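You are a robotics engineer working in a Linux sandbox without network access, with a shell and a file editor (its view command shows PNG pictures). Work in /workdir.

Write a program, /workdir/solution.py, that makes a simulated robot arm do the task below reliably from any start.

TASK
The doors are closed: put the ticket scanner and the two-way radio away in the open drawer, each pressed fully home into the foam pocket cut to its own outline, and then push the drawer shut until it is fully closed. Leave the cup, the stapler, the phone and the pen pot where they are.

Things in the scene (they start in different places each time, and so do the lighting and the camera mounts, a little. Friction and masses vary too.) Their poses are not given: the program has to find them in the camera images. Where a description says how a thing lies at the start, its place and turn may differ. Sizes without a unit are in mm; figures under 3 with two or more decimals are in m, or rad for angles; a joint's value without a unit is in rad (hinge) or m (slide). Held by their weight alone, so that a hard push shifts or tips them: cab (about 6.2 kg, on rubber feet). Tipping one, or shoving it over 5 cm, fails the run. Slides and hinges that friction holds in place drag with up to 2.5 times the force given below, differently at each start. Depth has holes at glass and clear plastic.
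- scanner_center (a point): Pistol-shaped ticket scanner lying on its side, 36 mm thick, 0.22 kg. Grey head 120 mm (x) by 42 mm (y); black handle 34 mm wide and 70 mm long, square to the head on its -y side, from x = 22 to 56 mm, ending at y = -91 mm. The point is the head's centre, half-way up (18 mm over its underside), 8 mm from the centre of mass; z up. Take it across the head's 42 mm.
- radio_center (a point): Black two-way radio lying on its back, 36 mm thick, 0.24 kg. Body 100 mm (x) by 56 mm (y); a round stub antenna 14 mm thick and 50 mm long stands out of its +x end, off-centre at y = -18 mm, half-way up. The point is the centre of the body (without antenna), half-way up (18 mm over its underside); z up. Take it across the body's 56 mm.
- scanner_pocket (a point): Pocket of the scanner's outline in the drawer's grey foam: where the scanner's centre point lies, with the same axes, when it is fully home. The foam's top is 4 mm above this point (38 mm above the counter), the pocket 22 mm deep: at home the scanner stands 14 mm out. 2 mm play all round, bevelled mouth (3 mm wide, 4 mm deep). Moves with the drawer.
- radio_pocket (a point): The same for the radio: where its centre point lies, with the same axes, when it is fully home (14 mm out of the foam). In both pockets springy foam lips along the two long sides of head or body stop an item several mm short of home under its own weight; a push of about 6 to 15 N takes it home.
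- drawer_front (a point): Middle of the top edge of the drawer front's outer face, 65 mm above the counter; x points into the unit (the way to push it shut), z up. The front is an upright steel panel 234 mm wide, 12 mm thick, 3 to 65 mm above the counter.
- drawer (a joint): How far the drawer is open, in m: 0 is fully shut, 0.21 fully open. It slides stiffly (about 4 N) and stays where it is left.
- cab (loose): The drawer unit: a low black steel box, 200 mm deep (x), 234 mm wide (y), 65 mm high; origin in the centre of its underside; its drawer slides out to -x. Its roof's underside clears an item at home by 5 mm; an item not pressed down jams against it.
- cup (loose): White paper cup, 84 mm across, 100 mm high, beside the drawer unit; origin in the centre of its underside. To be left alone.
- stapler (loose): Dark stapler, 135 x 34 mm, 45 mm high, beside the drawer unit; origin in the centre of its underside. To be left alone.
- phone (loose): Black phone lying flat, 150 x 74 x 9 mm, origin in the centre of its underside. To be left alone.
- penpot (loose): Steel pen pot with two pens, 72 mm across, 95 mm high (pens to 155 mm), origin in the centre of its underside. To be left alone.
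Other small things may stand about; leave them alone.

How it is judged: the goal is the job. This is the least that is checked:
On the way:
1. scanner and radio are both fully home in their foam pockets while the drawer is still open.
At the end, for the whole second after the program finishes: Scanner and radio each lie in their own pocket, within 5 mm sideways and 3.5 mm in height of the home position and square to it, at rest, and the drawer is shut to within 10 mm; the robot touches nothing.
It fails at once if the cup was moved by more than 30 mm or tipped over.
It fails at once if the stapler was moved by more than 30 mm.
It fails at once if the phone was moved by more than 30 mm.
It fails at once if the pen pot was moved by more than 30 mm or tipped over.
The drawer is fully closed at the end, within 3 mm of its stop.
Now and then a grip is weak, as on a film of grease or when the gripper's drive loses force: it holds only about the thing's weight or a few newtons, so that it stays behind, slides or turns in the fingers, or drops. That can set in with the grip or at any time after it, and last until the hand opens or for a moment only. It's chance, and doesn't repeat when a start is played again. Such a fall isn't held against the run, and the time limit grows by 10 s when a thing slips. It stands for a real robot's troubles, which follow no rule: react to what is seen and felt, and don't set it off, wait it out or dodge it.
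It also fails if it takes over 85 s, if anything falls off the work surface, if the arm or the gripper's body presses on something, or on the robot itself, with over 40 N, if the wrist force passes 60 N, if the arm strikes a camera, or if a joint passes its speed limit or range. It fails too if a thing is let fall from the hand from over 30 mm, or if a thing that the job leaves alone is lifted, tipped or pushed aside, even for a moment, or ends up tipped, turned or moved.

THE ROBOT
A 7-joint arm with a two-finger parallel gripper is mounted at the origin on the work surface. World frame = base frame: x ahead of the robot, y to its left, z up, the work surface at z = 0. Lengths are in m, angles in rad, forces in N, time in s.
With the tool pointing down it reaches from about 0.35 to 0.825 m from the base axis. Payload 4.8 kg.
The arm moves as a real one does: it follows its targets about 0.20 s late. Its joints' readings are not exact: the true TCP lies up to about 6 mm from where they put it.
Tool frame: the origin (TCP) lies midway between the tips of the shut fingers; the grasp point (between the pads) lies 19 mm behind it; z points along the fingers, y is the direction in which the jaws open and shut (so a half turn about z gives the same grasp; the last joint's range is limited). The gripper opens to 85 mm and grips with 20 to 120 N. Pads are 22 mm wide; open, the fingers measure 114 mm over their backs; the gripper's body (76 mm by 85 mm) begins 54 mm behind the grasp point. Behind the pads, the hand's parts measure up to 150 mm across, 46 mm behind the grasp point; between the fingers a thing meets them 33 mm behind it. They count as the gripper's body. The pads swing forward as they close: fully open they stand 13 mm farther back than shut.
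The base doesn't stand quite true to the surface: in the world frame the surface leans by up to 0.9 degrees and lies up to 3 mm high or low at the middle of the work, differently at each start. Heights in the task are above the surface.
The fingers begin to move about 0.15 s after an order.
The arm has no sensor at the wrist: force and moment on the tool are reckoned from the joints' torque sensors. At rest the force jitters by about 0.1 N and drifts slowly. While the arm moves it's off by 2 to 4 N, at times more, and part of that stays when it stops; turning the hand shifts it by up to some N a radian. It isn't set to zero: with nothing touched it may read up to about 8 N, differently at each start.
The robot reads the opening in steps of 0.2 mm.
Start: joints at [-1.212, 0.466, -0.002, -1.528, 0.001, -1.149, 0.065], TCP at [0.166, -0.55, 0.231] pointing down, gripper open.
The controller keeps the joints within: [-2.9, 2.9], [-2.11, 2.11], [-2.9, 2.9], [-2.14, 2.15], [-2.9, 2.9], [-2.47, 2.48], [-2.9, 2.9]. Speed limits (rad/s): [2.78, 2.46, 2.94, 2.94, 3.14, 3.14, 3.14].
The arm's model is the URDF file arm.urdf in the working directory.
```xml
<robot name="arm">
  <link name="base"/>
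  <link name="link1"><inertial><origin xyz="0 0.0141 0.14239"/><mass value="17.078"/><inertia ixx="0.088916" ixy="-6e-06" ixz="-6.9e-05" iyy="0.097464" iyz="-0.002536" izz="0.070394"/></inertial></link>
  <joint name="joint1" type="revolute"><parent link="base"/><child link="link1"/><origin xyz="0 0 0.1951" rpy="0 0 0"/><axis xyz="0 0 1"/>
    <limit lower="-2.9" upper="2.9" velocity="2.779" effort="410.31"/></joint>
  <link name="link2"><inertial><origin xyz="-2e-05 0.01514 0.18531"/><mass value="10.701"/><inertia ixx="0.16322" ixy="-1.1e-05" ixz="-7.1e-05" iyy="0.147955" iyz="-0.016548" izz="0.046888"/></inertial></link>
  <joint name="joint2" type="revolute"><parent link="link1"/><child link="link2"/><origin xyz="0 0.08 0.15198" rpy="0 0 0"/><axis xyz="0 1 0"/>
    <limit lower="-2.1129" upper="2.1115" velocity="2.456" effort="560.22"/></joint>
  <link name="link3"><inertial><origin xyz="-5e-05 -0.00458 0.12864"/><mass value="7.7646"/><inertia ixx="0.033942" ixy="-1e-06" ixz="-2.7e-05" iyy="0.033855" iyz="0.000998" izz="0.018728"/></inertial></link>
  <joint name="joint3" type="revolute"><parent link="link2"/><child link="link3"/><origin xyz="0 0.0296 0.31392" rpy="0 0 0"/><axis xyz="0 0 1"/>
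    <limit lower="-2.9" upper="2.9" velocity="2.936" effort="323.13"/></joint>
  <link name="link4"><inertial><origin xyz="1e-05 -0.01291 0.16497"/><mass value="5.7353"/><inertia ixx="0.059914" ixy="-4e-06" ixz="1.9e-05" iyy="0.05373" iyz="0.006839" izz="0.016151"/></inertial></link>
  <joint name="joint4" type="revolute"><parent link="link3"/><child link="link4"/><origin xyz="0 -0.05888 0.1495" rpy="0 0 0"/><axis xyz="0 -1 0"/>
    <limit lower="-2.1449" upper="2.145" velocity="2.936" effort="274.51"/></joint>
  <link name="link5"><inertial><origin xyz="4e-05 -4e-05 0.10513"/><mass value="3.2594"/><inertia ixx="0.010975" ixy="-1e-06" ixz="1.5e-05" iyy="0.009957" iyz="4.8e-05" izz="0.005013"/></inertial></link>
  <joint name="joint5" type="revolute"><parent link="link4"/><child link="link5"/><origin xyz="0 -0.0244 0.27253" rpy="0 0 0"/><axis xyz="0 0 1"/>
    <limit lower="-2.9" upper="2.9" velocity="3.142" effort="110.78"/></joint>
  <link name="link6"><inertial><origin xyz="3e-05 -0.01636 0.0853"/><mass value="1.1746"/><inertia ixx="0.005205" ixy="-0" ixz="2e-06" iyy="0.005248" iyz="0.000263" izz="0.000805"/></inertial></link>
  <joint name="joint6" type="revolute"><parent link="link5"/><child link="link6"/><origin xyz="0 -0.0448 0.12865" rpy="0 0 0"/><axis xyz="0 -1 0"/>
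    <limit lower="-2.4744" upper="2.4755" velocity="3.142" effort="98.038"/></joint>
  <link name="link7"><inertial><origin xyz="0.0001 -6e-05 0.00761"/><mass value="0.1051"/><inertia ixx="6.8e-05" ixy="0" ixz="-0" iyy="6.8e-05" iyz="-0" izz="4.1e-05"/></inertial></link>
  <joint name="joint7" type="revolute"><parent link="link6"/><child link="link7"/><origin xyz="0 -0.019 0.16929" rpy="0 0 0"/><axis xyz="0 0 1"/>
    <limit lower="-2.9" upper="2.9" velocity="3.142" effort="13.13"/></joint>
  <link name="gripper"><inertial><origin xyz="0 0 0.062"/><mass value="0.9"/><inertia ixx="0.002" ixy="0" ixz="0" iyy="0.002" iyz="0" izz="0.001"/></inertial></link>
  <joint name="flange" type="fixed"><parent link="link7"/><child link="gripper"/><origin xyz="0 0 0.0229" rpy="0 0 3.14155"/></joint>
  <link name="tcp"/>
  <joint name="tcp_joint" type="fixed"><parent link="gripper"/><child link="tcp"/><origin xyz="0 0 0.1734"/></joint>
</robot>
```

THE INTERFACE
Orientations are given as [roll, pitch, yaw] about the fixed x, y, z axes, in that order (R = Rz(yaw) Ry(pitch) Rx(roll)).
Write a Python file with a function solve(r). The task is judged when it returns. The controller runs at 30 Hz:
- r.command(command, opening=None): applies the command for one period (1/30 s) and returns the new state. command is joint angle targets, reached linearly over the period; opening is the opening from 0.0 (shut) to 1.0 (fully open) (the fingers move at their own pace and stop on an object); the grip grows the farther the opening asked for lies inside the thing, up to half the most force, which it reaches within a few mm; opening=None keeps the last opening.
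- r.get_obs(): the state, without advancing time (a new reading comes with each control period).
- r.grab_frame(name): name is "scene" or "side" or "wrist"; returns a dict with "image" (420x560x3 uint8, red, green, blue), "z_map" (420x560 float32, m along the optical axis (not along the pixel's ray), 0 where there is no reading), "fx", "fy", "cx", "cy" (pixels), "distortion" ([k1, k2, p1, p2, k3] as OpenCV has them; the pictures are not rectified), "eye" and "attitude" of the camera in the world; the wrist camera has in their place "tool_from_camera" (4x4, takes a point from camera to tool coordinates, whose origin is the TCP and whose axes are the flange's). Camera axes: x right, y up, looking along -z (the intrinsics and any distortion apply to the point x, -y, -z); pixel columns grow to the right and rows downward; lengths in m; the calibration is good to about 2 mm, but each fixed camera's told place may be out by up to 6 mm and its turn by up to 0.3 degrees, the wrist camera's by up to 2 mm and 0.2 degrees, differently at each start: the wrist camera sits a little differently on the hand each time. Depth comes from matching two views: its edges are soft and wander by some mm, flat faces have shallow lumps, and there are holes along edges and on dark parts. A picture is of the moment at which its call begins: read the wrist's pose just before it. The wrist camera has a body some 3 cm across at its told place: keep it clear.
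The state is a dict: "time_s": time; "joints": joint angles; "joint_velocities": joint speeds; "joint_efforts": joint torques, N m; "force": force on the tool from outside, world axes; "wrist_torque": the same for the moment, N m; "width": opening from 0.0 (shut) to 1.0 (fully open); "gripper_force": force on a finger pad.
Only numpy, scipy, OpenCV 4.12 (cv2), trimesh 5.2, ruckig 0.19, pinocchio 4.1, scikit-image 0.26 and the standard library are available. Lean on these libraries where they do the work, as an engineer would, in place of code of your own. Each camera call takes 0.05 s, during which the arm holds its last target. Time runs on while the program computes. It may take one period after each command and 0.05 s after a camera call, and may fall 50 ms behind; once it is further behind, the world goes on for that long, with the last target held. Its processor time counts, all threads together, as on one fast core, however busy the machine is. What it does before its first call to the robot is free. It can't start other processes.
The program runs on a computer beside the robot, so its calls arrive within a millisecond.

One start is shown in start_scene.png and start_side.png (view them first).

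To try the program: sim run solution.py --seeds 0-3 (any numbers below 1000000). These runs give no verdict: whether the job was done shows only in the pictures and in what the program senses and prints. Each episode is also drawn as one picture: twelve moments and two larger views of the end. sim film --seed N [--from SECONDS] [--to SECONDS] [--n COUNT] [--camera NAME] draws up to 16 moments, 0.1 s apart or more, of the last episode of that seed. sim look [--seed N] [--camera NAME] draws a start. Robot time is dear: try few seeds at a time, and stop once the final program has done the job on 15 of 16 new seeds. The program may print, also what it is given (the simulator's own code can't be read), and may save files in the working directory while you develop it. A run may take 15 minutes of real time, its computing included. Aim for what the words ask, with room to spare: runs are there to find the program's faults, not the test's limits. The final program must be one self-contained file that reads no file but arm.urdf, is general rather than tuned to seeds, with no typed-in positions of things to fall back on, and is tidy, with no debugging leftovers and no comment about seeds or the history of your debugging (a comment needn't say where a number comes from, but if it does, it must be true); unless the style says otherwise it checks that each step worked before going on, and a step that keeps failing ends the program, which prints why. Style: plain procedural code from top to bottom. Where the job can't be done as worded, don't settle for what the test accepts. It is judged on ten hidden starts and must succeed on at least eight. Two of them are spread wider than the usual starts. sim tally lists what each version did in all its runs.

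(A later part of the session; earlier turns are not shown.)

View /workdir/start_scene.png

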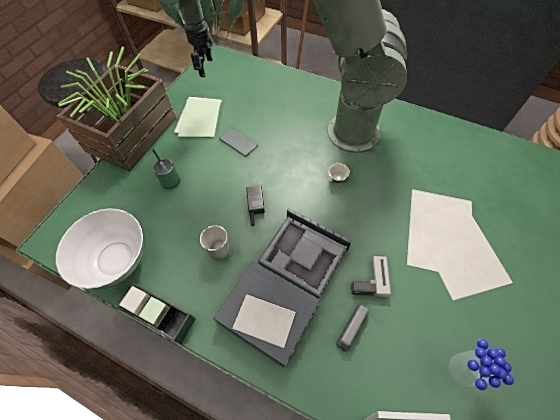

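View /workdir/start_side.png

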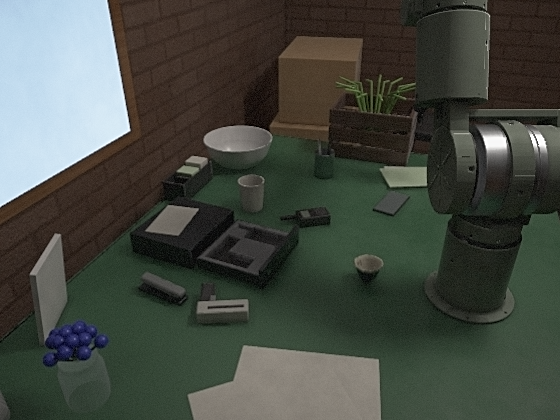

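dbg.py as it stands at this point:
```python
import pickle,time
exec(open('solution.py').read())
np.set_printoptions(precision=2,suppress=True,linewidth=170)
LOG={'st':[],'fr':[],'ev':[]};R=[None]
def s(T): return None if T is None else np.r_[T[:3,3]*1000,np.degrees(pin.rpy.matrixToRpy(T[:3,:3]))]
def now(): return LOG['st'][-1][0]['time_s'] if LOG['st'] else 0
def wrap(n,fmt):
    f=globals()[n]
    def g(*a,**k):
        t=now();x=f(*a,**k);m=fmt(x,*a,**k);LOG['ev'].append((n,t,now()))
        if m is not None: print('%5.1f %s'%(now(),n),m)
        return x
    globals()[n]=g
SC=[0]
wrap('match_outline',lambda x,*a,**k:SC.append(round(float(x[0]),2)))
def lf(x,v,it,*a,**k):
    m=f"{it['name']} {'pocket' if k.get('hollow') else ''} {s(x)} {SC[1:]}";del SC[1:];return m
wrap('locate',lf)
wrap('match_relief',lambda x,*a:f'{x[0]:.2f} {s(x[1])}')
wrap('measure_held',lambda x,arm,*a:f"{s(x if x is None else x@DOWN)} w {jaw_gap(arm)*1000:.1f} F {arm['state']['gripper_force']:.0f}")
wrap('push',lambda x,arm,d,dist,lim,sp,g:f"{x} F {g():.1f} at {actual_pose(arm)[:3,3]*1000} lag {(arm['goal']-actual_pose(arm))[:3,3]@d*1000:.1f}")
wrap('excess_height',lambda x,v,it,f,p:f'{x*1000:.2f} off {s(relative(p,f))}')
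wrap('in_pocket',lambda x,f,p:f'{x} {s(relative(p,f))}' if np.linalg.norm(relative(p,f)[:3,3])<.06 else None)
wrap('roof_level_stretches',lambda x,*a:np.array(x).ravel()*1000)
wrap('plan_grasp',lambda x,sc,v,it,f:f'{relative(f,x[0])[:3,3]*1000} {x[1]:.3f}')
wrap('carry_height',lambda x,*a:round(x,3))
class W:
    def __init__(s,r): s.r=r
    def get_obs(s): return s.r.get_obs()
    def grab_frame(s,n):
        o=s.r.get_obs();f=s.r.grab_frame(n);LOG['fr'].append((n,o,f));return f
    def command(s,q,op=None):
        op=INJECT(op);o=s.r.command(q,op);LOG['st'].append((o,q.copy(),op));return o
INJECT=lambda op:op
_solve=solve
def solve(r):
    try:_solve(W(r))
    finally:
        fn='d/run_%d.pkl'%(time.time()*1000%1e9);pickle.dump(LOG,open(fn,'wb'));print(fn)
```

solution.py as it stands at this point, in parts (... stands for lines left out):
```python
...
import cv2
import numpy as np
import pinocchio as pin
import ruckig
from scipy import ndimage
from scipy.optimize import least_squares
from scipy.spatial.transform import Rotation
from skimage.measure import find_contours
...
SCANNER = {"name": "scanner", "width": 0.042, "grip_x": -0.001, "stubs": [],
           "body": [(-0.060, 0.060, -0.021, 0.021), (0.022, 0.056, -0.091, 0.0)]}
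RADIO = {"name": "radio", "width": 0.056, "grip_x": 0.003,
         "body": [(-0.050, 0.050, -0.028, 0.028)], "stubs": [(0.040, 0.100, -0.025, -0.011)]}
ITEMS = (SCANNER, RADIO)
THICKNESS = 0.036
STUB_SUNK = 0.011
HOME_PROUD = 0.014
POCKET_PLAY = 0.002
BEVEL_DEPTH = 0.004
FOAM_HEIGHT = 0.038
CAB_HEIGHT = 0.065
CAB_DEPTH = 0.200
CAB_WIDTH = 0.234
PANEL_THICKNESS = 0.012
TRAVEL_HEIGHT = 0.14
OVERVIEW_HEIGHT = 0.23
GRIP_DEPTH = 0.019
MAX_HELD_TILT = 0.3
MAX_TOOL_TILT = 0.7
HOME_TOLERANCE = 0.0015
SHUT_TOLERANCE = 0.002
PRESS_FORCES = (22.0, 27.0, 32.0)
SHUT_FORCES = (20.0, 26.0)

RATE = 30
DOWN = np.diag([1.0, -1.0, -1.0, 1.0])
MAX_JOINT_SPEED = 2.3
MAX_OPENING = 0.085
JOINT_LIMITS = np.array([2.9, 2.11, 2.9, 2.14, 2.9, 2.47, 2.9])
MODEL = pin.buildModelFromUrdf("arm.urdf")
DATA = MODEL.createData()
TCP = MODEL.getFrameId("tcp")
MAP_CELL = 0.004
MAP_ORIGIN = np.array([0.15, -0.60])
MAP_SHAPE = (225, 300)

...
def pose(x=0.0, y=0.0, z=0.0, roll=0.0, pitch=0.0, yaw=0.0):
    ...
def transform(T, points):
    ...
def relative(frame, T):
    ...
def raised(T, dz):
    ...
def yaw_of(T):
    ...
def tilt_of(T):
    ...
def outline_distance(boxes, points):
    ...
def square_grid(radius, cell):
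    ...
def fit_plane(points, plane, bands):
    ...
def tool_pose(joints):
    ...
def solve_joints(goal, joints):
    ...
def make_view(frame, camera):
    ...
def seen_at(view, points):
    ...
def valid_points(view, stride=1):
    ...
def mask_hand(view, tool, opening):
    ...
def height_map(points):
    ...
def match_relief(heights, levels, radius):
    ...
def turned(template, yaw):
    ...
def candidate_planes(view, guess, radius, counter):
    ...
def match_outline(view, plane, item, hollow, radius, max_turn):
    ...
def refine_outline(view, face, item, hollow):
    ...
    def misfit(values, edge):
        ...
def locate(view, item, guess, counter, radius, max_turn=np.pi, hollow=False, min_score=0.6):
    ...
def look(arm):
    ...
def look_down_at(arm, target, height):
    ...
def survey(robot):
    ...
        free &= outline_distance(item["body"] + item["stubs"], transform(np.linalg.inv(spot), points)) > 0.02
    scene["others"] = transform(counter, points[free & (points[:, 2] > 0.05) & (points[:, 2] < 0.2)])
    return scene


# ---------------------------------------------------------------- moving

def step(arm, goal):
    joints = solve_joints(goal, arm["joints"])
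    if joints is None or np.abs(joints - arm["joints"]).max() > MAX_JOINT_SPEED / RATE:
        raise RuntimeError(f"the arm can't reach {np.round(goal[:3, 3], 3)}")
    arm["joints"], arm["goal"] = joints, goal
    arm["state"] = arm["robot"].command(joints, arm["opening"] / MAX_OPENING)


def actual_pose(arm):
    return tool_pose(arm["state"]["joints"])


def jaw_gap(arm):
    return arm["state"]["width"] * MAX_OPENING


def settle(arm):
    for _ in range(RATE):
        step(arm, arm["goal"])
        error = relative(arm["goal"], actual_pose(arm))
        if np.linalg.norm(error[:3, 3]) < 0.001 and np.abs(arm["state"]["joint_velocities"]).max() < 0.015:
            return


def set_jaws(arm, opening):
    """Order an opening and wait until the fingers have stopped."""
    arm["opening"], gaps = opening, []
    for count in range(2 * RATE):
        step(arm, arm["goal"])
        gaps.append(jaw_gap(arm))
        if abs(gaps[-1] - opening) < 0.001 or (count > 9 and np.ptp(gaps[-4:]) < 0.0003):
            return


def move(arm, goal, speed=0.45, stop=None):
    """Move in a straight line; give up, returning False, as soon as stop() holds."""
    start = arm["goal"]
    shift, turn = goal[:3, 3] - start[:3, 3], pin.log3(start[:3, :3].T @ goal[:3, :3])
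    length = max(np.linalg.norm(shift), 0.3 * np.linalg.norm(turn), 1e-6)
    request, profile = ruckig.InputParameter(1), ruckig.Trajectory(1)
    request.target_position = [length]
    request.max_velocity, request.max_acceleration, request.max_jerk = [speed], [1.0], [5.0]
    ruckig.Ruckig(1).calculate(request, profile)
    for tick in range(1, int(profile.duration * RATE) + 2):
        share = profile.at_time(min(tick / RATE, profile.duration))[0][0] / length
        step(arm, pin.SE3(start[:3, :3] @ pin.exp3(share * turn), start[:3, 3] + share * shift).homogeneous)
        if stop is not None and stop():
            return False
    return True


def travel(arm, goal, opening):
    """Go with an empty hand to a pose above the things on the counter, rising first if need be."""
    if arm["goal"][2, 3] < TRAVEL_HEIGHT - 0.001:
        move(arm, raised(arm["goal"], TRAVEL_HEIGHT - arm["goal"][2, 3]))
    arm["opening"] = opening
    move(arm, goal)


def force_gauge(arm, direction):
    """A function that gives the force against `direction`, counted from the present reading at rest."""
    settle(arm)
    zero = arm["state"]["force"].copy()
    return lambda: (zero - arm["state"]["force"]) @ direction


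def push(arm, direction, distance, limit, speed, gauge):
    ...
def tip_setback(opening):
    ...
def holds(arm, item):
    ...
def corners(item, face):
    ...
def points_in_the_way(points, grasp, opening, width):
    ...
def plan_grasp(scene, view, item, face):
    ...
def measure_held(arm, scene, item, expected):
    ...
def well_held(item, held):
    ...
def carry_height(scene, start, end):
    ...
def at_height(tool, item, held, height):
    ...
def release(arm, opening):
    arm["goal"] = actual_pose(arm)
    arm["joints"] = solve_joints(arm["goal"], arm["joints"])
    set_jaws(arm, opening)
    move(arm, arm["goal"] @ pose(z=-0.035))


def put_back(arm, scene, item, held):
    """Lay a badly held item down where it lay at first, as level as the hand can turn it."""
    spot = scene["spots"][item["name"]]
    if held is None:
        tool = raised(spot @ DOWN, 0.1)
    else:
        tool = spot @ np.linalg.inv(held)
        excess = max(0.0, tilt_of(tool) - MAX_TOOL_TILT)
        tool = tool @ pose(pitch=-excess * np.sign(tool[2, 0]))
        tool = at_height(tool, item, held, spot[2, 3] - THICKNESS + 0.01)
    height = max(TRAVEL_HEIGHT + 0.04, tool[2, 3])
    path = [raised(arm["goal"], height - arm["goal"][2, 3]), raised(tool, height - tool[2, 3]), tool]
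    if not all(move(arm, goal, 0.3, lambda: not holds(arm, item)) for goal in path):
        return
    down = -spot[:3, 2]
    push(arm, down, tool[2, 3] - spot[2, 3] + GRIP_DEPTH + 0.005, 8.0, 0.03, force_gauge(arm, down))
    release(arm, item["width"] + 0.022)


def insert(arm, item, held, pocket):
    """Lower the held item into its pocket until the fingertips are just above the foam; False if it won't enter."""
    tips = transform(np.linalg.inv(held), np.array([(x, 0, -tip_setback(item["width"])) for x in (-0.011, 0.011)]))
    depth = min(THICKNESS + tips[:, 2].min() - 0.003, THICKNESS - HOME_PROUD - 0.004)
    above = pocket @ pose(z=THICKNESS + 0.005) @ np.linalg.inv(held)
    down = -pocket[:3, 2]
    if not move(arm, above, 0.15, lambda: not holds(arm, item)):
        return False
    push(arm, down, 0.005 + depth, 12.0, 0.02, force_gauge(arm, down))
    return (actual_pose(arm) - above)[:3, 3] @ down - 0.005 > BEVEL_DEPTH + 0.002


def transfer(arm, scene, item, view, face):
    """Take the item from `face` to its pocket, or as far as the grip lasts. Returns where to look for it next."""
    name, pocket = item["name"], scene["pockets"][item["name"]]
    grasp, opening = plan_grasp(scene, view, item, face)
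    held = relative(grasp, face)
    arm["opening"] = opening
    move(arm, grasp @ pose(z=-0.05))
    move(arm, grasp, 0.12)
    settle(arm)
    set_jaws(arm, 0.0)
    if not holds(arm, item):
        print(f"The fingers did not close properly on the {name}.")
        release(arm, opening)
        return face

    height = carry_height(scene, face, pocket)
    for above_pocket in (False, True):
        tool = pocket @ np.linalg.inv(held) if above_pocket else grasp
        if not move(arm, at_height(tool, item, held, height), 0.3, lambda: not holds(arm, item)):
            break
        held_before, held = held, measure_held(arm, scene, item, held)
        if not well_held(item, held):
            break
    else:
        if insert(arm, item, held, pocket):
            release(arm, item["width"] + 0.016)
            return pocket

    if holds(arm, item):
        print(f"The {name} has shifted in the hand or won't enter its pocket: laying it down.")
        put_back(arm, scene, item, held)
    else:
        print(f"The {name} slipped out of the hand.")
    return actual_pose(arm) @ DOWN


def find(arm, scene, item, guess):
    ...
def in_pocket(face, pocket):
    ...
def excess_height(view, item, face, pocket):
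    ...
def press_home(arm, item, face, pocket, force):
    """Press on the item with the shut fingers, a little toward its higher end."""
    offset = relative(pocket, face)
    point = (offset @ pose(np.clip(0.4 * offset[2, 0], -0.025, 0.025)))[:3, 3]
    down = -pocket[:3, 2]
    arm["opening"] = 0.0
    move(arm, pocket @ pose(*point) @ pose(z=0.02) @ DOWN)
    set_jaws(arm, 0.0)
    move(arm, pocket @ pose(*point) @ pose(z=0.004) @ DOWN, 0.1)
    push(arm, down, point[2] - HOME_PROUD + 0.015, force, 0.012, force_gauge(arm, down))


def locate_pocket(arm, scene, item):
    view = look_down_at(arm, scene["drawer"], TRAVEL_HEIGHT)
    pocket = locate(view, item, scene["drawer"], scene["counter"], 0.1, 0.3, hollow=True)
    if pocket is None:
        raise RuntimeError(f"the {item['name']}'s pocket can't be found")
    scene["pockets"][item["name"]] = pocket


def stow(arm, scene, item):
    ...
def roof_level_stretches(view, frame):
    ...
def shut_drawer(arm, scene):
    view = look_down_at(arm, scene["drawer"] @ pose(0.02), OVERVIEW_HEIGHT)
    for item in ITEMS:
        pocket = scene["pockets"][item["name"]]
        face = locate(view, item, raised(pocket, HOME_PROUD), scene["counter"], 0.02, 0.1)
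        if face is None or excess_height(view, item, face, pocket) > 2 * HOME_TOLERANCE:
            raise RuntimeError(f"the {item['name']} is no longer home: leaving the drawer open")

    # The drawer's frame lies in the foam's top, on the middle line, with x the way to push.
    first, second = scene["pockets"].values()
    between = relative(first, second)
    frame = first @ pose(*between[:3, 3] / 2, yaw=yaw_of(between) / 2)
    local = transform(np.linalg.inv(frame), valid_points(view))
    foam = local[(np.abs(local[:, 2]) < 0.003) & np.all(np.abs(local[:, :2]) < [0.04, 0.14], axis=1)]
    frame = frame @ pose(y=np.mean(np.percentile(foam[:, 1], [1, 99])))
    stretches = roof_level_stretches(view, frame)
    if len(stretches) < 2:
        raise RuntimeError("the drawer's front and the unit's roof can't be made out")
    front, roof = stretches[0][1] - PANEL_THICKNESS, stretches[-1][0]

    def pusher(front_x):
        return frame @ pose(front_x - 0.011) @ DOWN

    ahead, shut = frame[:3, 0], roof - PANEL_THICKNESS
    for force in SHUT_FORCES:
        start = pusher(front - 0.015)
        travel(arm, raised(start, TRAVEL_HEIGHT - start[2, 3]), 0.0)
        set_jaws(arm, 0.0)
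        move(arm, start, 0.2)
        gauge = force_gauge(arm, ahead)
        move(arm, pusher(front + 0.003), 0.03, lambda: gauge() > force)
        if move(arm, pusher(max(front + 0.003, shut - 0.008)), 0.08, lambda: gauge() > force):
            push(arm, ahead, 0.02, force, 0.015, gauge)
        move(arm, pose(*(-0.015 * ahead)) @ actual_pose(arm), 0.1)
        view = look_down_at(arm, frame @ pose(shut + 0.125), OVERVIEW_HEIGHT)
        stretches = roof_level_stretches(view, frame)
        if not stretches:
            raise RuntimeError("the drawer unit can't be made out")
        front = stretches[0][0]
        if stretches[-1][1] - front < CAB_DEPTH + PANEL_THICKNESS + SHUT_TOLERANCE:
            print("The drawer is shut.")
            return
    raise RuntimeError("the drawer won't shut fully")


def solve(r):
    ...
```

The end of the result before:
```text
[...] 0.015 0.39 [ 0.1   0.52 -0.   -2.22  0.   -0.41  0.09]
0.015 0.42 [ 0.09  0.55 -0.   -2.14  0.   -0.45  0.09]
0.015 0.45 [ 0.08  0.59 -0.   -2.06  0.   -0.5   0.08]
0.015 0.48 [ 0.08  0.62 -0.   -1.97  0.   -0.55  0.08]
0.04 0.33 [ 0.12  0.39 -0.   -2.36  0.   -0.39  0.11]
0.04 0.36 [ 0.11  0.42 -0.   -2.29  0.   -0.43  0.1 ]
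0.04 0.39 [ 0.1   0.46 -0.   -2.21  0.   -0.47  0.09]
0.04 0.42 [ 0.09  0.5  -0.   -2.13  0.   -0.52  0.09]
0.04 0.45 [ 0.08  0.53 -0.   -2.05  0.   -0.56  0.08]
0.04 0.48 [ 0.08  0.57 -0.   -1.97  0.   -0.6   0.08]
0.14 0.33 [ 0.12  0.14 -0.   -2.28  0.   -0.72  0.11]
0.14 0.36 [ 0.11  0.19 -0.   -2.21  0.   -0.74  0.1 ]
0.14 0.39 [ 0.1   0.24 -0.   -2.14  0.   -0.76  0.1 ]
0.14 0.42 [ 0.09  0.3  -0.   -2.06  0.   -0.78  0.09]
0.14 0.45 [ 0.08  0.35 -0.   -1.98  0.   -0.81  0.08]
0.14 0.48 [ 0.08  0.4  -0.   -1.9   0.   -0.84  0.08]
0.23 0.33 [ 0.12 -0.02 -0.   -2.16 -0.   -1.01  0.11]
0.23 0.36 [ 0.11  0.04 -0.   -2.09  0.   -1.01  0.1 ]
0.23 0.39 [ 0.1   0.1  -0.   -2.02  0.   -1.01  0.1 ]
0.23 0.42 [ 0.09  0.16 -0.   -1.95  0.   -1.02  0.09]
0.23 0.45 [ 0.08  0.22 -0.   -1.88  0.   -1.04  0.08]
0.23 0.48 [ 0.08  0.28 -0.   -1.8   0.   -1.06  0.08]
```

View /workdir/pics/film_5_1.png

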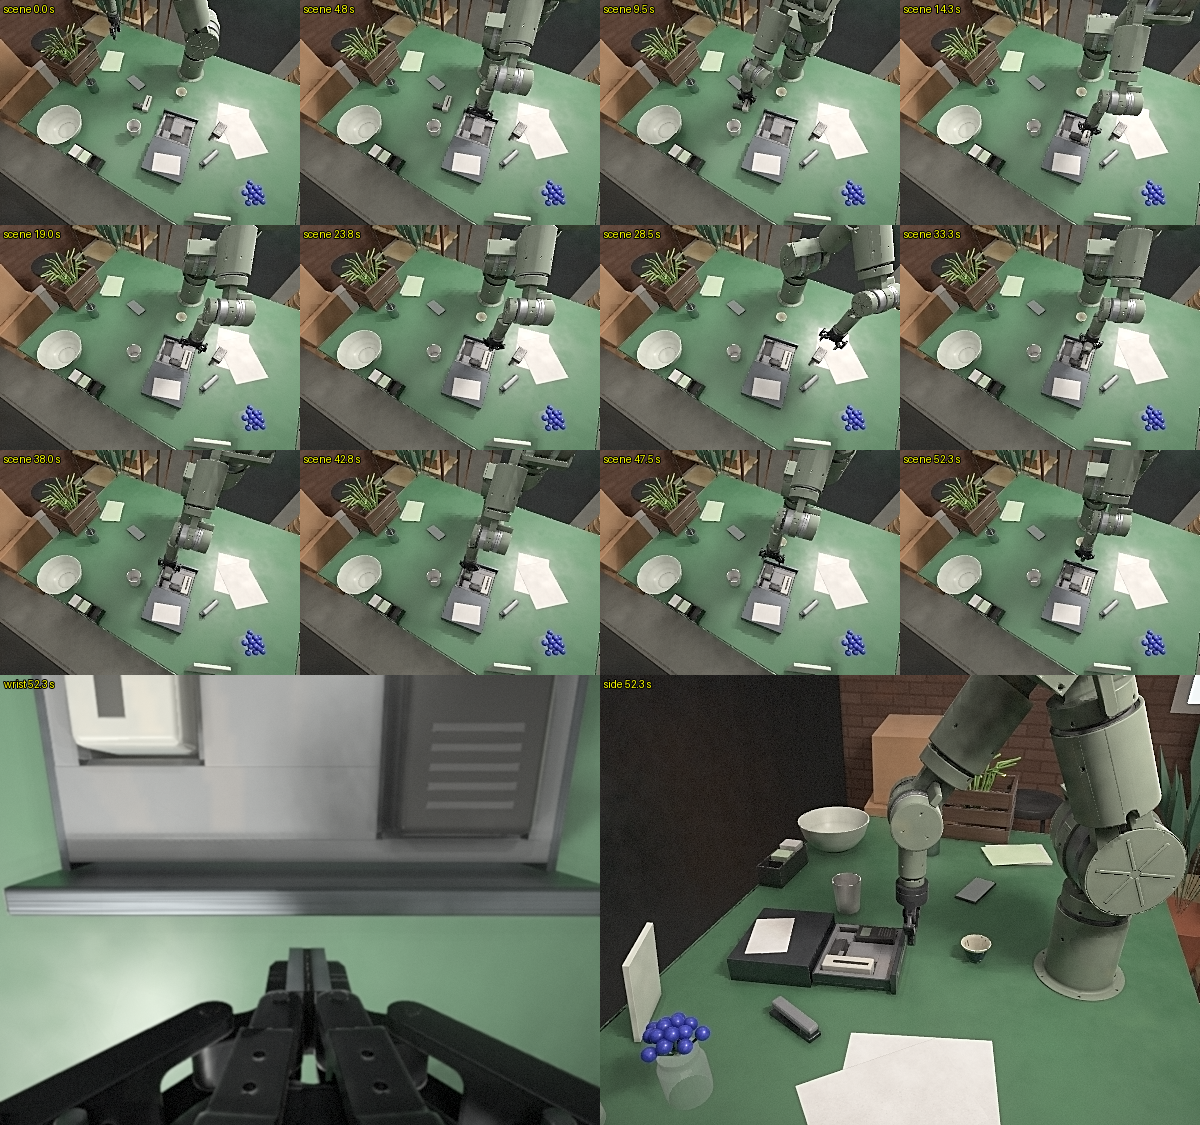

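```bash
cd /workdir; cat > t3.py <<'E'
exec(open('solution.py').read())
import pickle,glob,sys
np.set_printoptions(precision=2,suppress=True,linewidth=170)
L=pickle.load(open(sorted(glob.glob('d/run*'))[-1],'rb'))
for a,b in [(42.3,44.6),(7.4,9.3)]:
  print()
  for o,q,op in L['st'][::2]:
    if a<o['time_s']<b: print('%.2f'%o['time_s'],tool_pose(q)[:3,3]*1000,tool_pose(o['joints'])[:3,3]*1000,o['force'],'%.1f %.0f'%(o['width']*85,o['gripper_force']))
F=np.array([np.linalg.norm(o['force']) for o,_,_ in L['st']]);print(F.max(),L['st'][F.argmax()][0]['time_s'])
JOINT_LIMITS+=1
for r in (.35,.38,.42):
  for sg in (1,-1):
    q=L['st'][-1][1].copy()
    for q3 in np.arange(0,1.7,.2):
      q[2]=sg*q3;q=solve_joints(pose(r,0,.02)@DOWN,q);print(r,q)
      if q is None:break
E
python t3.py
```

```text

42.33 [516.52  47.87  59.27] [516.72  47.84  60.91] [1.7  2.52 1.08] 0.0 0
42.39 [516.52  47.87  58.48] [516.91  47.87  60.8 ] [1.52 2.77 1.25] 0.0 0
42.46 [516.52  47.87  57.69] [517.13  47.9   60.67] [1.37 2.81 1.07] 0.0 0
42.52 [516.51  47.88  56.89] [517.4   47.95  60.55] [1.52 3.05 0.15] 0.0 0
42.59 [516.51  47.88  56.09] [517.73  47.99  60.42] [0.98 3.08 0.49] 0.0 0
42.66 [516.5   47.88  55.29] [517.89  48.01  59.92] [0.84 3.4  0.26] 0.0 0
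42.73 [516.5   47.88  54.49] [517.77  47.99  58.9 ] [ 0.68  2.43 -0.81] 0.0 0
42.79 [516.49  47.89  53.69] [517.41  47.92  57.48] [ 0.59  0.41 -1.28] 0.0 0
42.86 [516.49  47.89  52.92] [517.04  47.86  55.96] [-0.52  1.35  2.44] 0.0 2
42.92 [516.49  47.89  52.18] [516.86  47.82  54.62] [0.41 2.03 3.55] 0.0 2
42.99 [516.48  47.89  51.48] [516.7   47.79  53.52] [0.59 1.89 4.34] 0.0 2
43.06 [516.48  47.9   50.81] [516.6   47.77  52.66] [0.33 2.08 4.76] 0.0 3
43.12 [516.48  47.9   50.15] [516.56  47.76  51.99] [0.02 2.46 3.13] -0.0 1
43.19 [516.47  47.9   49.43] [516.48  47.94  51.36] [0.38 4.84 3.32] -0.0 2
43.26 [516.47  47.9   48.67] [516.35  48.03  50.71] [-0.17  2.8   1.12] 0.0 1
43.33 [516.46  47.91  47.9 ] [516.4   48.    50.08] [ 0.33 -0.1   4.48] 0.0 3
43.39 [516.46  47.91  47.49] [516.31  47.95  49.55] [-2.77 -0.87 18.96] 0.0 10
43.46 [516.46  47.91  47.36] [516.17  47.93  49.06] [-5.72 -0.47 20.38] 0.0 11
43.52 [516.46  47.91  47.24] [516.06  47.9   48.59] [-6.7  -1.14 21.19] 0.0 11
43.59 [516.46  47.91  47.12] [516.12  47.92  48.22] [-6.54 -0.81 21.19] 0.0 11
43.66 [516.46  47.91  47.  ] [516.17  47.92  47.97] [-6.76 -1.14 20.99] 0.0 11
43.73 [516.46  47.91  46.88] [516.22  47.93  47.82] [-6.65 -1.42 20.98] 0.0 11
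43.79 [516.46  47.91  46.76] [516.29  47.94  47.75] [-6.23 -1.37 21.22] 0.0 12
43.86 [516.46  47.91  46.64] [516.2   47.93  47.56] [-3.68 -1.12 20.33] 0.0 11
43.92 [516.46  47.91  46.52] [516.11  47.91  47.37] [-3.31 -1.32 20.5 ] 0.0 11
43.99 [516.46  47.91  46.4 ] [516.08  47.9   47.27] [-3.95 -1.23 21.23] 0.0 11
44.06 [516.46  47.91  46.28] [516.04  47.9   47.16] [-4.51 -1.19 21.31] 0.0 11
44.12 [516.45  47.91  46.16] [516.    47.89  47.05] [-5.08 -1.37 22.06] 0.0 11
44.19 [516.45  47.91  46.04] [515.97  47.88  46.93] [-5.57 -1.34 22.3 ] 0.0 11
44.26 [516.45  47.91  45.92] [515.92  47.88  46.81] [-6.11 -1.23 22.08] 0.0 12
44.33 [516.45  47.91  45.8 ] [515.88  47.87  46.7 ] [-6.58 -1.33 22.13] 0.0 12
44.39 [516.45  47.91  45.68] [515.86  47.87  46.58] [-7.45 -1.15 22.54] 0.0 12
44.46 [516.45  47.91  45.56] [515.87  47.87  46.47] [-7.36 -1.02 22.67] 0.0 12
44.52 [516.45  47.92  45.44] [515.91  47.87  46.36] [-7.34 -1.32 22.37] 0.0 12
44.59 [516.45  47.92  45.32] [515.93  47.87  46.26] [-7.09 -1.42 22.12] 0.0 12

7.47 [ 437.91 -150.68   94.97] [ 437.28 -152.04  131.95] [-0.73  2.95  0.05] 64.0 0
7.53 [ 439.54 -150.69   83.31] [ 438.42 -152.35  122.16] [0.27 3.19 0.38] 64.0 0
7.60 [ 440.83 -150.7    74.04] [ 438.86 -152.47  109.62] [ 1.5   3.52 -0.88] 64.0 0
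7.67 [ 441.61 -150.71   68.46] [ 438.82 -152.53   96.2 ] [ 2.41  2.54 -0.26] 64.0 0
7.73 [ 441.93 -150.71   66.16] [ 438.45 -152.61   83.75] [2.31 3.09 0.3 ] 64.0 0
7.80 [ 442.   -150.71   65.69] [ 437.96 -152.3    73.74] [ 1.64  2.77 -0.12] 64.0 0
7.87 [ 442.   -150.71   65.65] [ 437.84 -151.76   67.26] [ 1.77  2.49 -1.51] 64.0 0
7.93 [ 441.99 -150.71   64.85] [ 438.54 -151.29   64.52] [ 1.07  1.52 -0.96] 64.0 0
8.00 [ 441.97 -150.72   61.83] [ 439.92 -151.05   64.38] [2.4  1.42 0.41] 64.0 0
8.07 [ 441.94 -150.75   55.9 ] [ 441.32 -150.97   64.51] [0.98 2.27 1.07] 64.0 0
8.13 [ 441.89 -150.78   48.27] [ 443.23 -151.19   64.4 ] [1.65 2.92 1.11] 64.0 0
8.20 [ 441.85 -150.81   40.27] [ 445.09 -151.53   63.17] [1.52 3.37 1.32] 64.0 0
8.27 [ 441.8  -150.85   32.28] [ 446.12 -151.75   59.23] [-0.56  3.03  0.79] 64.0 0
8.33 [ 441.75 -150.88   24.76] [ 445.88 -151.7    52.17] [2.54 2.08 0.96] 64.0 0
8.40 [ 441.72 -150.9    19.09] [ 444.5  -151.37   42.75] [ 0.83  3.89 -0.1 ] 64.0 0
8.47 [ 441.7  -150.91   16.36] [ 442.43 -150.86   32.46] [-0.23  3.18  0.89] 64.0 0
8.53 [ 441.7  -150.92   15.7 ] [ 440.11 -150.29   23.06] [-0.17  3.36 -0.84] 64.0 0
8.60 [ 441.7  -150.92   15.69] [ 438.25 -149.84   16.22] [ 0.5   3.7  -0.56] 64.0 0
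8.67 [ 441.7  -150.92   15.69] [ 437.62 -149.68   12.8 ] [ 0.09  2.95 -0.37] 64.0 0
8.73 [ 441.7  -150.92   15.69] [ 438.41 -149.88   12.39] [ 0.85  3.1  -0.21] 64.0 0
8.80 [ 441.7  -150.92   15.69] [ 439.3  -150.12   12.86] [ 0.17  3.92 -0.28] 64.0 0
8.87 [ 441.7  -150.92   15.69] [ 440.22 -150.35   13.78] [-0.5   3.55  0.72] 64.0 0
8.93 [ 441.7  -150.92   15.69] [ 441.09 -150.55   14.82] [-0.37  3.13 -0.5 ] 64.0 0
9.00 [ 441.7  -150.92   15.69] [ 441.75 -150.72   15.68] [-0.33  3.67 -0.86] 64.0 0
9.07 [ 441.7  -150.92   15.69] [ 442.13 -150.8    16.18] [ 0.41  3.14 -0.98] 64.0 0
9.13 [ 441.7  -150.92   15.69] [ 442.22 -150.83   16.32] [ 0.3   2.61 -0.96] 64.0 0
9.20 [ 441.7  -150.92   15.69] [ 442.23 -150.83   16.32] [ 0.34  2.61 -0.95] 64.0 0
9.27 [ 441.7  -150.92   15.69] [ 442.23 -150.82   16.32] [ 0.41  2.67 -1.12] 58.2 0
42.785349062417396 9.4
0.35 [ 0.11  0.46  0.   -2.32  0.   -0.36  0.11]
0.35 [-0.07  0.42  0.2  -2.41 -0.25 -0.34  0.35]
0.35 [-0.24  0.38  0.4  -2.49 -0.46 -0.33  0.57]
0.35 [-0.42  0.36  0.6  -2.56 -0.64 -0.34  0.76]
0.35 [-0.58  0.36  0.8  -2.61 -0.78 -0.37  0.93]
0.35 [-0.73  0.37  1.   -2.66 -0.87 -0.41  1.06]
0.35 [-0.88  0.4   1.2  -2.7  -0.94 -0.47  1.18]
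0.35 [-1.    0.45  1.4  -2.73 -0.97 -0.55  1.28]
0.35 [-1.11  0.54  1.6  -2.75 -0.99 -0.66  1.36]
0.35 [ 0.11  0.46 -0.   -2.32  0.   -0.36  0.11]
0.35 [ 0.27  0.53 -0.2  -2.23  0.26 -0.4  -0.14]
0.35 [ 0.42  0.62 -0.4  -2.15  0.52 -0.47 -0.39]
0.35 [ 0.55  0.73 -0.6  -2.08  0.78 -0.57 -0.62]
0.35 [ 0.65  0.87 -0.8  -2.03  1.01 -0.7  -0.82]
0.35 [ 0.73  1.05 -1.   -1.99  1.22 -0.89 -0.98]
0.35 [ 0.78  1.27 -1.2  -1.97  1.41 -1.12 -1.1 ]
0.35 [ 0.78  1.51 -1.4  -1.96  1.58 -1.39 -1.18]
0.35 [ 0.73  1.75 -1.6  -1.97  1.72 -1.67 -1.23]
0.38 [ 0.1   0.5   0.   -2.24  0.   -0.4   0.1 ]
0.38 [-0.07  0.45  0.2  -2.33 -0.23 -0.38  0.32]
0.38 [-0.25  0.42  0.4  -2.41 -0.44 -0.38  0.53]
0.38 [-0.42  0.4   0.6  -2.47 -0.61 -0.4   0.71]
0.38 [-0.58  0.4   0.8  -2.53 -0.74 -0.43  0.87]
0.38 [-0.73  0.41  1.   -2.58 -0.84 -0.47  1.01]
0.38 [-0.88  0.45  1.2  -2.62 -0.92 -0.54  1.13]
0.38 [-1.01  0.52  1.4  -2.65 -0.97 -0.63  1.24]
0.38 [-1.12  0.64  1.6  -2.67 -1.   -0.78  1.33]
0.38 [ 0.1   0.5  -0.   -2.24  0.   -0.4   0.1 ]
0.38 [ 0.26  0.56 -0.2  -2.16  0.25 -0.44 -0.14]
0.38 [ 0.4   0.65 -0.4  -2.08  0.5  -0.51 -0.37]
0.38 [ 0.53  0.76 -0.6  -2.01  0.75 -0.61 -0.59]
0.38 [ 0.63  0.9  -0.8  -1.96  0.99 -0.74 -0.78]
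0.38 [ 0.71  1.07 -1.   -1.92  1.2  -0.92 -0.93]
0.38 [ 0.76  1.28 -1.2  -1.89  1.39 -1.14 -1.05]
0.38 [ 0.76  1.51 -1.4  -1.89  1.56 -1.39 -1.12]
0.38 [ 0.71  1.73 -1.6  -1.89  1.72 -1.65 -1.17]
0.42 [ 0.09  0.54  0.   -2.14  0.   -0.46  0.09]
0.42 [-0.08  0.49  0.2  -2.22 -0.22 -0.45  0.3 ]
0.42 [-0.25  0.46  0.4  -2.3  -0.41 -0.45  0.49]
0.42 [-0.42  0.45  0.6  -2.37 -0.58 -0.46  0.67]
0.42 [-0.58  0.45  0.8  -2.43 -0.71 -0.5   0.82]
0.42 [-0.73  0.47  1.   -2.48 -0.82 -0.55  0.96]
0.42 [-0.88  0.52  1.2  -2.52 -0.91 -0.63  1.08]
0.42 [-1.    0.61  1.4  -2.55 -0.98 -0.75  1.19]
0.42 [-1.11  0.76  1.6  -2.57 -1.03 -0.93  1.29]
0.42 [ 0.09  0.54 -0.   -2.14  0.   -0.46  0.09]
0.42 [ 0.25  0.61 -0.2  -2.05  0.24 -0.5  -0.13]
0.42 [ 0.39  0.69 -0.4  -1.98  0.48 -0.57 -0.34]
0.42 [ 0.51  0.8  -0.6  -1.91  0.73 -0.66 -0.55]
0.42 [ 0.61  0.94 -0.8  -1.85  0.96 -0.79 -0.72]
0.42 [ 0.68  1.11 -1.   -1.82  1.17 -0.96 -0.87]
0.42 [ 0.72  1.3  -1.2  -1.79  1.37 -1.16 -0.98]
0.42 [ 0.72  1.51 -1.4  -1.78  1.55 -1.39 -1.05]
0.42 [ 0.69  1.72 -1.6  -1.79  1.71 -1.63 -1.09]
```

```bash
cd /workdir; cat > tr.py <<'E'
exec(open('solution.py').read())
import pickle,glob,sys
np.set_printoptions(precision=2,suppress=True,linewidth=170)
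L=pickle.load(open(sys.argv[1],'rb'));k=int(sys.argv[2]);A=list(map(float,sys.argv[3:]))
for a,b in zip(A[::2],A[1::2]):
  print()
  for o,q,op in L['st'][::k]:
    if a<o['time_s']<b: print('%.2f'%o['time_s'],tool_pose(q)[:3,3]*1000,tool_pose(o['joints'])[:3,3]*1000,o['force'],'%.1f %.1f %.0f'%(op*85,o['width']*85,o['gripper_force']))
E
python tr.py d/run_217436668.pkl 1 9.1 10.1 30.3 31.1
```

```text

9.13 [ 441.7  -150.92   15.69] [ 442.22 -150.83   16.32] [ 0.3   2.61 -0.96] 0.0 64.0 0
9.17 [ 441.7  -150.92   15.69] [ 442.23 -150.83   16.32] [ 0.24  2.47 -0.97] 0.0 64.0 0
9.20 [ 441.7  -150.92   15.69] [ 442.23 -150.83   16.32] [ 0.34  2.61 -0.95] 0.0 64.0 0
9.23 [ 441.7  -150.92   15.69] [ 442.23 -150.83   16.32] [ 0.44  2.65 -1.04] 0.0 62.5 0
9.27 [ 441.7  -150.92   15.69] [ 442.23 -150.82   16.32] [ 0.41  2.67 -1.12] 0.0 58.2 0
9.30 [ 441.7  -150.92   15.69] [ 442.23 -150.83   16.32] [ 0.34  2.7  -1.01] 0.0 53.3 0
9.33 [ 441.7  -150.92   15.69] [ 442.23 -150.84   16.32] [ 0.35  2.72 -0.99] 0.0 48.5 0
9.37 [ 441.7  -150.92   15.69] [ 442.22 -150.84   16.32] [ 0.39  2.66 -1.  ] 0.0 43.5 0
9.40 [ 441.7  -150.92   15.69] [ 442.36 -150.89   16.51] [-5.55  5.57 42.06] 0.0 40.8 55
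9.43 [ 441.7  -150.92   15.69] [ 442.37 -150.89   16.52] [-5.03  5.62 42.06] 0.0 40.8 55
9.47 [ 441.7  -150.92   15.69] [ 442.37 -150.9    16.54] [-4.75  5.68 36.06] 0.0 40.6 56
9.50 [ 441.7  -150.92   15.69] [ 442.37 -150.9    16.55] [-4.76  5.58 34.  ] 0.0 40.6 56
9.53 [ 441.7  -150.92   15.72] [ 442.37 -150.9    16.55] [-4.91  5.55 34.21] 0.0 40.6 56
9.57 [ 441.7  -150.92   15.93] [ 442.36 -150.9    16.55] [-4.83  5.44 34.23] 0.0 40.6 56
9.60 [ 441.7  -150.92   16.52] [ 442.37 -150.9    16.55] [-4.81  5.51 34.26] 0.0 40.6 56
9.63 [ 441.7  -150.92   17.66] [ 442.37 -150.9    16.55] [-4.79  5.54 34.16] 0.0 40.6 56
9.67 [ 441.7  -150.92   19.54] [ 442.37 -150.9    16.55] [-4.86  5.53 34.23] 0.0 40.6 56
9.70 [ 441.7  -150.92   22.35] [ 442.37 -150.9    16.56] [-4.94  5.41 31.85] 0.0 40.6 56
9.73 [ 441.7  -150.92   26.2 ] [ 442.39 -150.9    16.63] [-4.45  4.02 15.39] 0.0 40.6 58
9.77 [ 441.7  -150.92   30.95] [ 442.59 -150.92   16.86] [-0.67  2.78 -3.27] 0.0 40.5 61
9.80 [ 441.7  -150.92   36.42] [ 442.92 -151.01   17.39] [-0.58  1.91 -3.58] 0.0 40.5 61
9.83 [ 441.7  -150.92   42.42] [ 442.52 -150.92   18.36] [ 0.48  1.74 -3.97] 0.0 40.5 61
9.87 [ 441.7  -150.92   48.77] [ 441.01 -150.56   19.95] [-0.03  2.01 -5.33] 0.0 40.5 61
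9.90 [ 441.7  -150.92   55.29] [ 439.24 -150.15   22.33] [-1.07  3.69 -5.43] 0.0 40.5 61
9.93 [ 441.7  -150.92   61.78] [ 437.69 -149.79   25.59] [-0.17  2.43 -5.01] 0.0 40.5 61
9.97 [ 441.7  -150.92   68.07] [ 436.42 -149.5    29.73] [ 0.66  1.68 -6.76] 0.0 40.5 61
10.00 [ 441.7  -150.92   73.96] [ 435.39 -149.27   34.63] [ 1.36  2.74 -5.28] 0.0 40.5 61
10.03 [ 441.7  -150.92   79.28] [ 434.5  -149.09   40.16] [ 1.27  2.73 -3.72] 0.0 40.5 61
10.07 [ 441.7  -150.92   83.83] [ 434.09 -149.01   46.26] [ 1.29  2.62 -3.97] 0.0 40.5 61

30.32 [396.41 358.87  13.37] [396.82 358.9   13.89] [ 0.53  2.3  -1.68] 0.0 77.9 0
30.36 [396.41 358.87  13.37] [396.82 358.9   13.9 ] [ 0.63  2.42 -1.56] 0.0 77.9 0
30.39 [396.41 358.87  13.37] [396.82 358.9   13.9 ] [ 0.64  2.53 -1.77] 0.0 76.6 0
30.43 [396.41 358.87  13.37] [396.82 358.91  13.89] [ 0.86  2.36 -1.67] 0.0 72.4 0
30.46 [396.41 358.87  13.37] [396.82 358.91  13.9 ] [ 0.76  2.53 -1.66] 0.0 67.7 0
30.49 [396.41 358.87  13.37] [396.82 358.9   13.89] [ 0.83  2.51 -1.79] 0.0 63.0 0
30.52 [396.41 358.87  13.37] [396.82 358.86  13.89] [ 2.33  3.27 -2.13] 0.0 58.2 0
30.56 [396.41 358.87  13.37] [397.03 359.09  14.17] [-1.94  1.9  34.95] 0.0 54.7 57
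30.59 [396.41 358.87  13.37] [397.03 359.08  14.2 ] [-0.79  3.72 27.47] 0.0 54.7 58
30.62 [396.41 358.87  13.37] [397.03 359.08  14.29] [ 0.17  2.75 10.93] 0.0 54.5 61
30.66 [396.41 358.87  13.37] [397.03 359.1   14.34] [1.19 2.34 2.45] 0.0 54.5 62
30.69 [396.41 358.87  13.4 ] [397.03 359.09  14.33] [1.33 2.16 2.45] 0.0 54.5 62
30.73 [396.41 358.87  13.62] [397.02 359.09  14.33] [1.52 2.07 2.34] 0.0 54.5 62
30.76 [396.41 358.87  14.2 ] [397.02 359.09  14.33] [1.54 2.1  2.33] 0.0 54.5 62
30.79 [396.41 358.87  15.35] [397.03 359.09  14.33] [1.44 2.1  2.45] 0.0 54.5 62
30.82 [396.41 358.87  17.23] [397.03 359.09  14.33] [1.5  2.21 2.36] 0.0 54.5 62
30.86 [396.41 358.87  20.04] [397.03 359.09  14.33] [1.52 2.16 2.45] 0.0 54.5 62
30.89 [396.41 358.87  23.89] [397.02 359.1   14.36] [ 0.97  2.34 -1.98] 0.0 54.5 63
30.93 [396.41 358.87  28.65] [397.1  359.2   14.56] [ 0.73  2.6  -4.2 ] 0.0 54.3 63
30.96 [396.41 358.87  34.14] [397.31 359.41  15.09] [ 1.33  2.81 -4.01] 0.0 54.3 63
30.99 [396.41 358.87  40.17] [397.07 359.2   16.11] [ 2.02  2.74 -4.04] 0.0 54.3 63
31.02 [396.41 358.87  46.55] [396.13 358.3   17.77] [ 1.14  1.52 -5.3 ] 0.0 54.3 63
31.06 [396.41 358.87  53.11] [395.04 357.26  20.21] [ 1.29  1.97 -5.74] 0.0 54.3 63
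31.09 [396.41 358.87  59.65] [394.06 356.35  23.53] [ 1.52  2.4  -4.82] 0.0 54.3 63
```

```bash
cd /workdir; cat > ed.py <<'E'
def rep(a,b,fn='/workdir/solution.py'):
    s=open(fn).read(); assert s.count(a)==1,(s.count(a),a); open(fn,'w').write(s.replace(a,b))
def between(a,b,new,fn='/workdir/solution.py'):
    s=open(fn).read(); i=s.index(a); j=s.index(b,i); open(fn,'w').write(s[:i]+new+s[j:])
E
python - <<'E'
from ed import *
rep('''PRESS_FORCES = (22.0, 27.0, 32.0)
SHUT_FORCES = (20.0, 26.0)
''','''PRESS_FORCES = (13.0, 17.0, 21.0)  # N; a harder push on the open drawer rocks the unit
SHUT_FORCES = (18.0, 24.0)
CREEP_SPEED = 0.003
''')
rep('''MAX_JOINT_SPEED = 2.3
''','''MAX_JOINT_SPEED = 2.3
ELBOW_SWIVEL = -0.65  # joint 3; with the elbow swung aside the tool reaches closer to the base
''')
between('def step(arm','def actual_pose','''def step(arm, goal):
    joints = arm["joints"].copy()
    joints[2] += np.clip(3.0 * (ELBOW_SWIVEL - joints[2]), -0.5, 0.5) / RATE
    joints = solve_joints(goal, joints)
    if joints is None or np.abs(joints - arm["joints"]).max() > MAX_JOINT_SPEED / RATE:
        raise RuntimeError(f"the arm can't reach {np.round(goal[:3, 3], 3)}")
    arm["joints"], arm["goal"] = joints, goal
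    arm["state"] = arm["robot"].command(joints, arm["opening"] / MAX_OPENING)


''')
rep("[speed], [1.0], [5.0]","[speed], [2.2 * speed], [11 * speed]")
between('def force_gauge','# ------','''def push(arm, direction, distance, limit, speed, contact):
    """Advance by `distance` or until the force rises by `limit`, creeping from where hard `contact` is due."""
    settle(arm)
    start, zero, gone, pace = arm["goal"], arm["state"]["force"].copy(), 0.0, 0.0
    while gone < distance:
        if (zero - arm["state"]["force"]) @ direction > limit:
            lag = (arm["goal"] - actual_pose(arm))[:3, 3] @ direction
            step(arm, pose(*(gone - min(lag, 0.006) - 0.0005) * direction) @ start)
            return
        pace = min(speed, pace + 0.08 / RATE, CREEP_SPEED + 2.5 * max(0.0, contact - gone))
        gone += pace / RATE
        step(arm, pose(*gone * direction) @ start)
    settle(arm)


''')
rep('''    arm["goal"] = actual_pose(arm)
    arm["joints"] = solve_joints(arm["goal"], arm["joints"])
    set_jaws(arm, opening)
    move(arm, arm["goal"] @ pose(z=-0.035))''','''    set_jaws(arm, opening)
    move(arm, arm["goal"] @ pose(z=-0.025), 0.2)''')
rep('''    down = -spot[:3, 2]
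    push(arm, down, tool[2, 3] - spot[2, 3] + GRIP_DEPTH + 0.005, 8.0, 0.03, force_gauge(arm, down))
''','''    distance = tool[2, 3] - spot[2, 3] + GRIP_DEPTH + 0.008
    push(arm, -spot[:3, 2], distance, 8.0, 0.02, distance)
''')
rep("push(arm, down, 0.005 + depth, 12.0, 0.02, force_gauge(arm, down))","push(arm, down, 0.005 + depth, 12.0, 0.02, 0.008 + depth)")
rep('''    move(arm, grasp, 0.12)
    settle(arm)
    set_jaws(arm, 0.0)
    if not holds(arm, item):
        print(f"The fingers did not close properly on the {name}.")
        release(arm, opening)
        return face
''','''    move(arm, grasp, 0.12)
    settle(arm)
    # The pads swing forward as they squeeze, so the full grip comes only once the item is off its support.
    set_jaws(arm, item["width"] - 0.002)
    if not holds(arm, item):
        print(f"The fingers did not close properly on the {name}.")
        release(arm, opening)
        return face
    move(arm, raised(grasp, 0.005), 0.2)
    arm["opening"] = 0.0
''')
rep("if abs(gaps[-1] - opening) < 0.001 or","if abs(gaps[-1] - opening) < 0.0005 or")
between('''    down = -pocket[:3, 2]
    arm["opening"] = 0.0''','def locate_pocket','''    arm["opening"] = 0.0
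    move(arm, pocket @ pose(*point) @ pose(z=0.008) @ DOWN, 0.2)
    set_jaws(arm, 0.0)
    stroke = point[2] + 0.008 - HOME_PROUD
    push(arm, -pocket[:3, 2], stroke + 0.008, force, 0.02, stroke)
    move(arm, raised(arm["goal"], 0.004), 0.1)


''')
between('''    def pusher(''','''        view = look_down_at(arm, frame @''','''    ahead, shut = frame[:3, 0], roof - PANEL_THICKNESS
    for force in SHUT_FORCES:
        start = frame @ pose(front - 0.015 - PAD_WIDTH / 2) @ DOWN
        travel(arm, raised(start, TRAVEL_HEIGHT - start[2, 3]), 0.0)
        move(arm, start, 0.25)
        stroke = shut - front + 0.015
        push(arm, ahead, stroke + 0.012, force, 0.08, stroke - 0.002)
        move(arm, pose(*-0.015 * ahead) @ arm["goal"], 0.15)
''')
rep("MAX_OPENING = 0.085\n","MAX_OPENING = 0.085\nPAD_WIDTH = 0.022\n")
rep('''np.array([(x, 0, -tip_setback(item["width"])) for x in (-0.011, 0.011)]))''','''np.array([(side * PAD_WIDTH / 2, 0, -tip_setback(item["width"]))
                                                    for side in (-1, 1)]))''')
between("wrap('push'","wrap('excess",'''def pf(x,arm,d,dist,lim,sp,c):
    t0=[e for e in LOG['ev']][-1] if 0 else None
    F=np.array([-o['force']@d for o,_,_ in LOG['st'][-12:]])
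    return f"F {F[::2].round(1)} at {actual_pose(arm)[:3,3]*1000}"
wrap('push',pf)
''','/workdir/dbg.py')
E
sim run dbg.py --seeds 1-2
```

```text
seed 1: ran (68.2 s, 3.87 s of it while the program computed)
  peaks (forces smoothed over 0.04 s; joint_speed as a share of its limit): {'wrist_N': 45.67, 'joint_speed': 0.52}
  printed:
      0.0 match_relief 0.11 [530. 104.   0.   0.  -0.  10.]
      0.0 match_relief 0.19 [ 446. -148.    0.    0.   -0.   10.]
      0.0 match_relief 0.17 [398. 352.   0.   0.   0. -10.]
      4.9 locate scanner pocket [537.34 180.91  37.25  -0.07   0.18   8.28] [0.99]
      6.8 locate scanner  [ 443.04 -152.8    37.01   -0.51    0.49   13.23] [0.96]
      6.8 plan_grasp [ -1.     0.   -20.81] 0.064
      9.9 carry_height 0.078
    The scanner slipped out of the hand.
     12.4 locate scanner  [ 443.07 -154.48   37.08   -0.39    0.42   13.2 ] [0.97]
     12.4 plan_grasp [ -1.    -0.   -20.81] 0.064
     15.5 carry_height 0.078
     16.6 locate scanner  [ 441.77 -154.72  113.45   -0.59    0.6    13.25] [0.63]
     16.6 measure_held [ -0.28  -0.54 -19.19  -0.18  -0.33  -0.14] w 40.5 F 62
     18.9 locate scanner  [537.25 180.13 114.15  -0.08   0.15   8.15] [0.62]
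     18.9 measure_held [ -0.3   -0.65 -19.14  -0.16  -0.29  -0.04] w 40.5 F 62
     21.9 push F [-0.8 -1.  -0.6 -0.1  1.1  2.3] at [537.81 180.96  38.81]
     24.9 locate scanner  [541.3  182.64  57.41   0.26   6.09   8.15] [0.44, 0.99]
     24.9 in_pocket True [ 4.1   1.11 20.18  0.33  5.91 -0.12]
     28.4 push F [ 2.8  2.5  2.7  2.8  7.4 13.4] at [516.71 179.13  50.23]
     31.1 locate scanner  [540.19 182.73  51.3   -0.2    0.23   8.29] [0.44, 0.98]
     31.1 in_pocket True [ 3.04  1.37 14.06 -0.13  0.05  0.01]
     31.1 excess_height 0.44 off [ 3.04  1.37 14.06 -0.13  0.05  0.01]
    The scanner is home.
     33.2 locate radio pocket [516.86  46.54  37.51  -0.09   0.14   8.11] [0.96]
     35.1 locate radio  [395.29 358.15  37.04   0.37   0.31  -9.65] [0.95]
     35.1 plan_grasp [  3.     0.   -23.04] 0.078
     38.4 carry_height 0.078
     39.5 locate radio  [395.49 358.77 113.62   0.29   0.11  -9.76] [0.55]
     39.5 measure_held [ -2.96  -0.73 -21.3   -0.21   0.18   0.05] w 54.3 F 65
     41.8 locate radio  [516.66  47.43 114.38  -0.16   0.12   8.26] [0.55]
     41.8 measure_held [ -2.89  -0.82 -21.3   -0.26   0.18  -0.01] w 54.3 F 65
     44.3 push F [-0.5  1.3  1.2  1.6  1.6  1.3] at [519.84  45.67  36.29]
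     47.4 locate radio  [517.21  45.94  58.51  -0.16   0.19   8.45] [0.25, 0.96]
     47.4 in_pocket True [ 0.21 -0.68 21.   -0.08  0.04  0.34]
     51.1 push F [ 5.6  6.1  6.1  6.7  7.1 15.8] at [518.12  46.19  50.38]
     53.6 locate radio  [517.96  45.73  51.78  -0.03   0.15   8.29] [0.26, 0.97]
     53.6 in_pocket True [ 0.93 -0.98 14.27  0.06  0.01  0.18]
     53.6 excess_height 0.22 off [ 0.93 -0.98 14.27  0.06  0.01  0.18]
    The radio is home.
     55.5 locate scanner  [540.92 182.18  51.55  -0.31   0.31   8.22] [0.41, 0.97]
     55.5 excess_height 0.57 off [ 3.67  0.72 14.32 -0.24  0.13 -0.07]
     55.5 locate radio  [518.95  47.09  51.73  -0.43   0.07   7.79] [0.17, 0.98]
     55.5 excess_height 0.58 off [ 2.11  0.23 14.23 -0.34 -0.08 -0.31]
     55.5 roof_level_stretches [-99.5 -84.  105.  136.5]
     63.6 push F [10.6 12.  13.4 14.6 16.1 17.4] at [607.77 123.15  35.44]
     66.8 roof_level_stretches [ 97.5 302.5]
    The drawer is shut.
    d/run_217642532.pkl
seed 2: ran (8.25 s, 2.1 s of it while the program computed)
  peaks (forces smoothed over 0.04 s; joint_speed as a share of its limit): {'wrist_N': 1.42, 'joint_speed': 0.49}
  printed:
      0.0 match_relief 0.11 [566.  44.   0.   0.   0.  -5.]
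      0.0 match_relief 0.24 [ 450. -188.    0.    0.    0.  -30.]
      0.0 match_relief 0.17 [514. 304.   0.   0.   0. -15.]
      4.9 locate scanner pocket [596.56 113.53  38.26   0.43  -0.71  -6.76] [0.99]
      6.7 locate scanner  [ 459.65 -194.16   33.26    0.17   -0.28  -29.67] [0.97]
    Stopped: no room for the fingers beside the scanner.
    d/run_217583293.pkl
seed 1 drawn, picture: /workdir/pics/film_7_1.png
seed 2 drawn, picture: /workdir/pics/film_7_2.png
2 run
```

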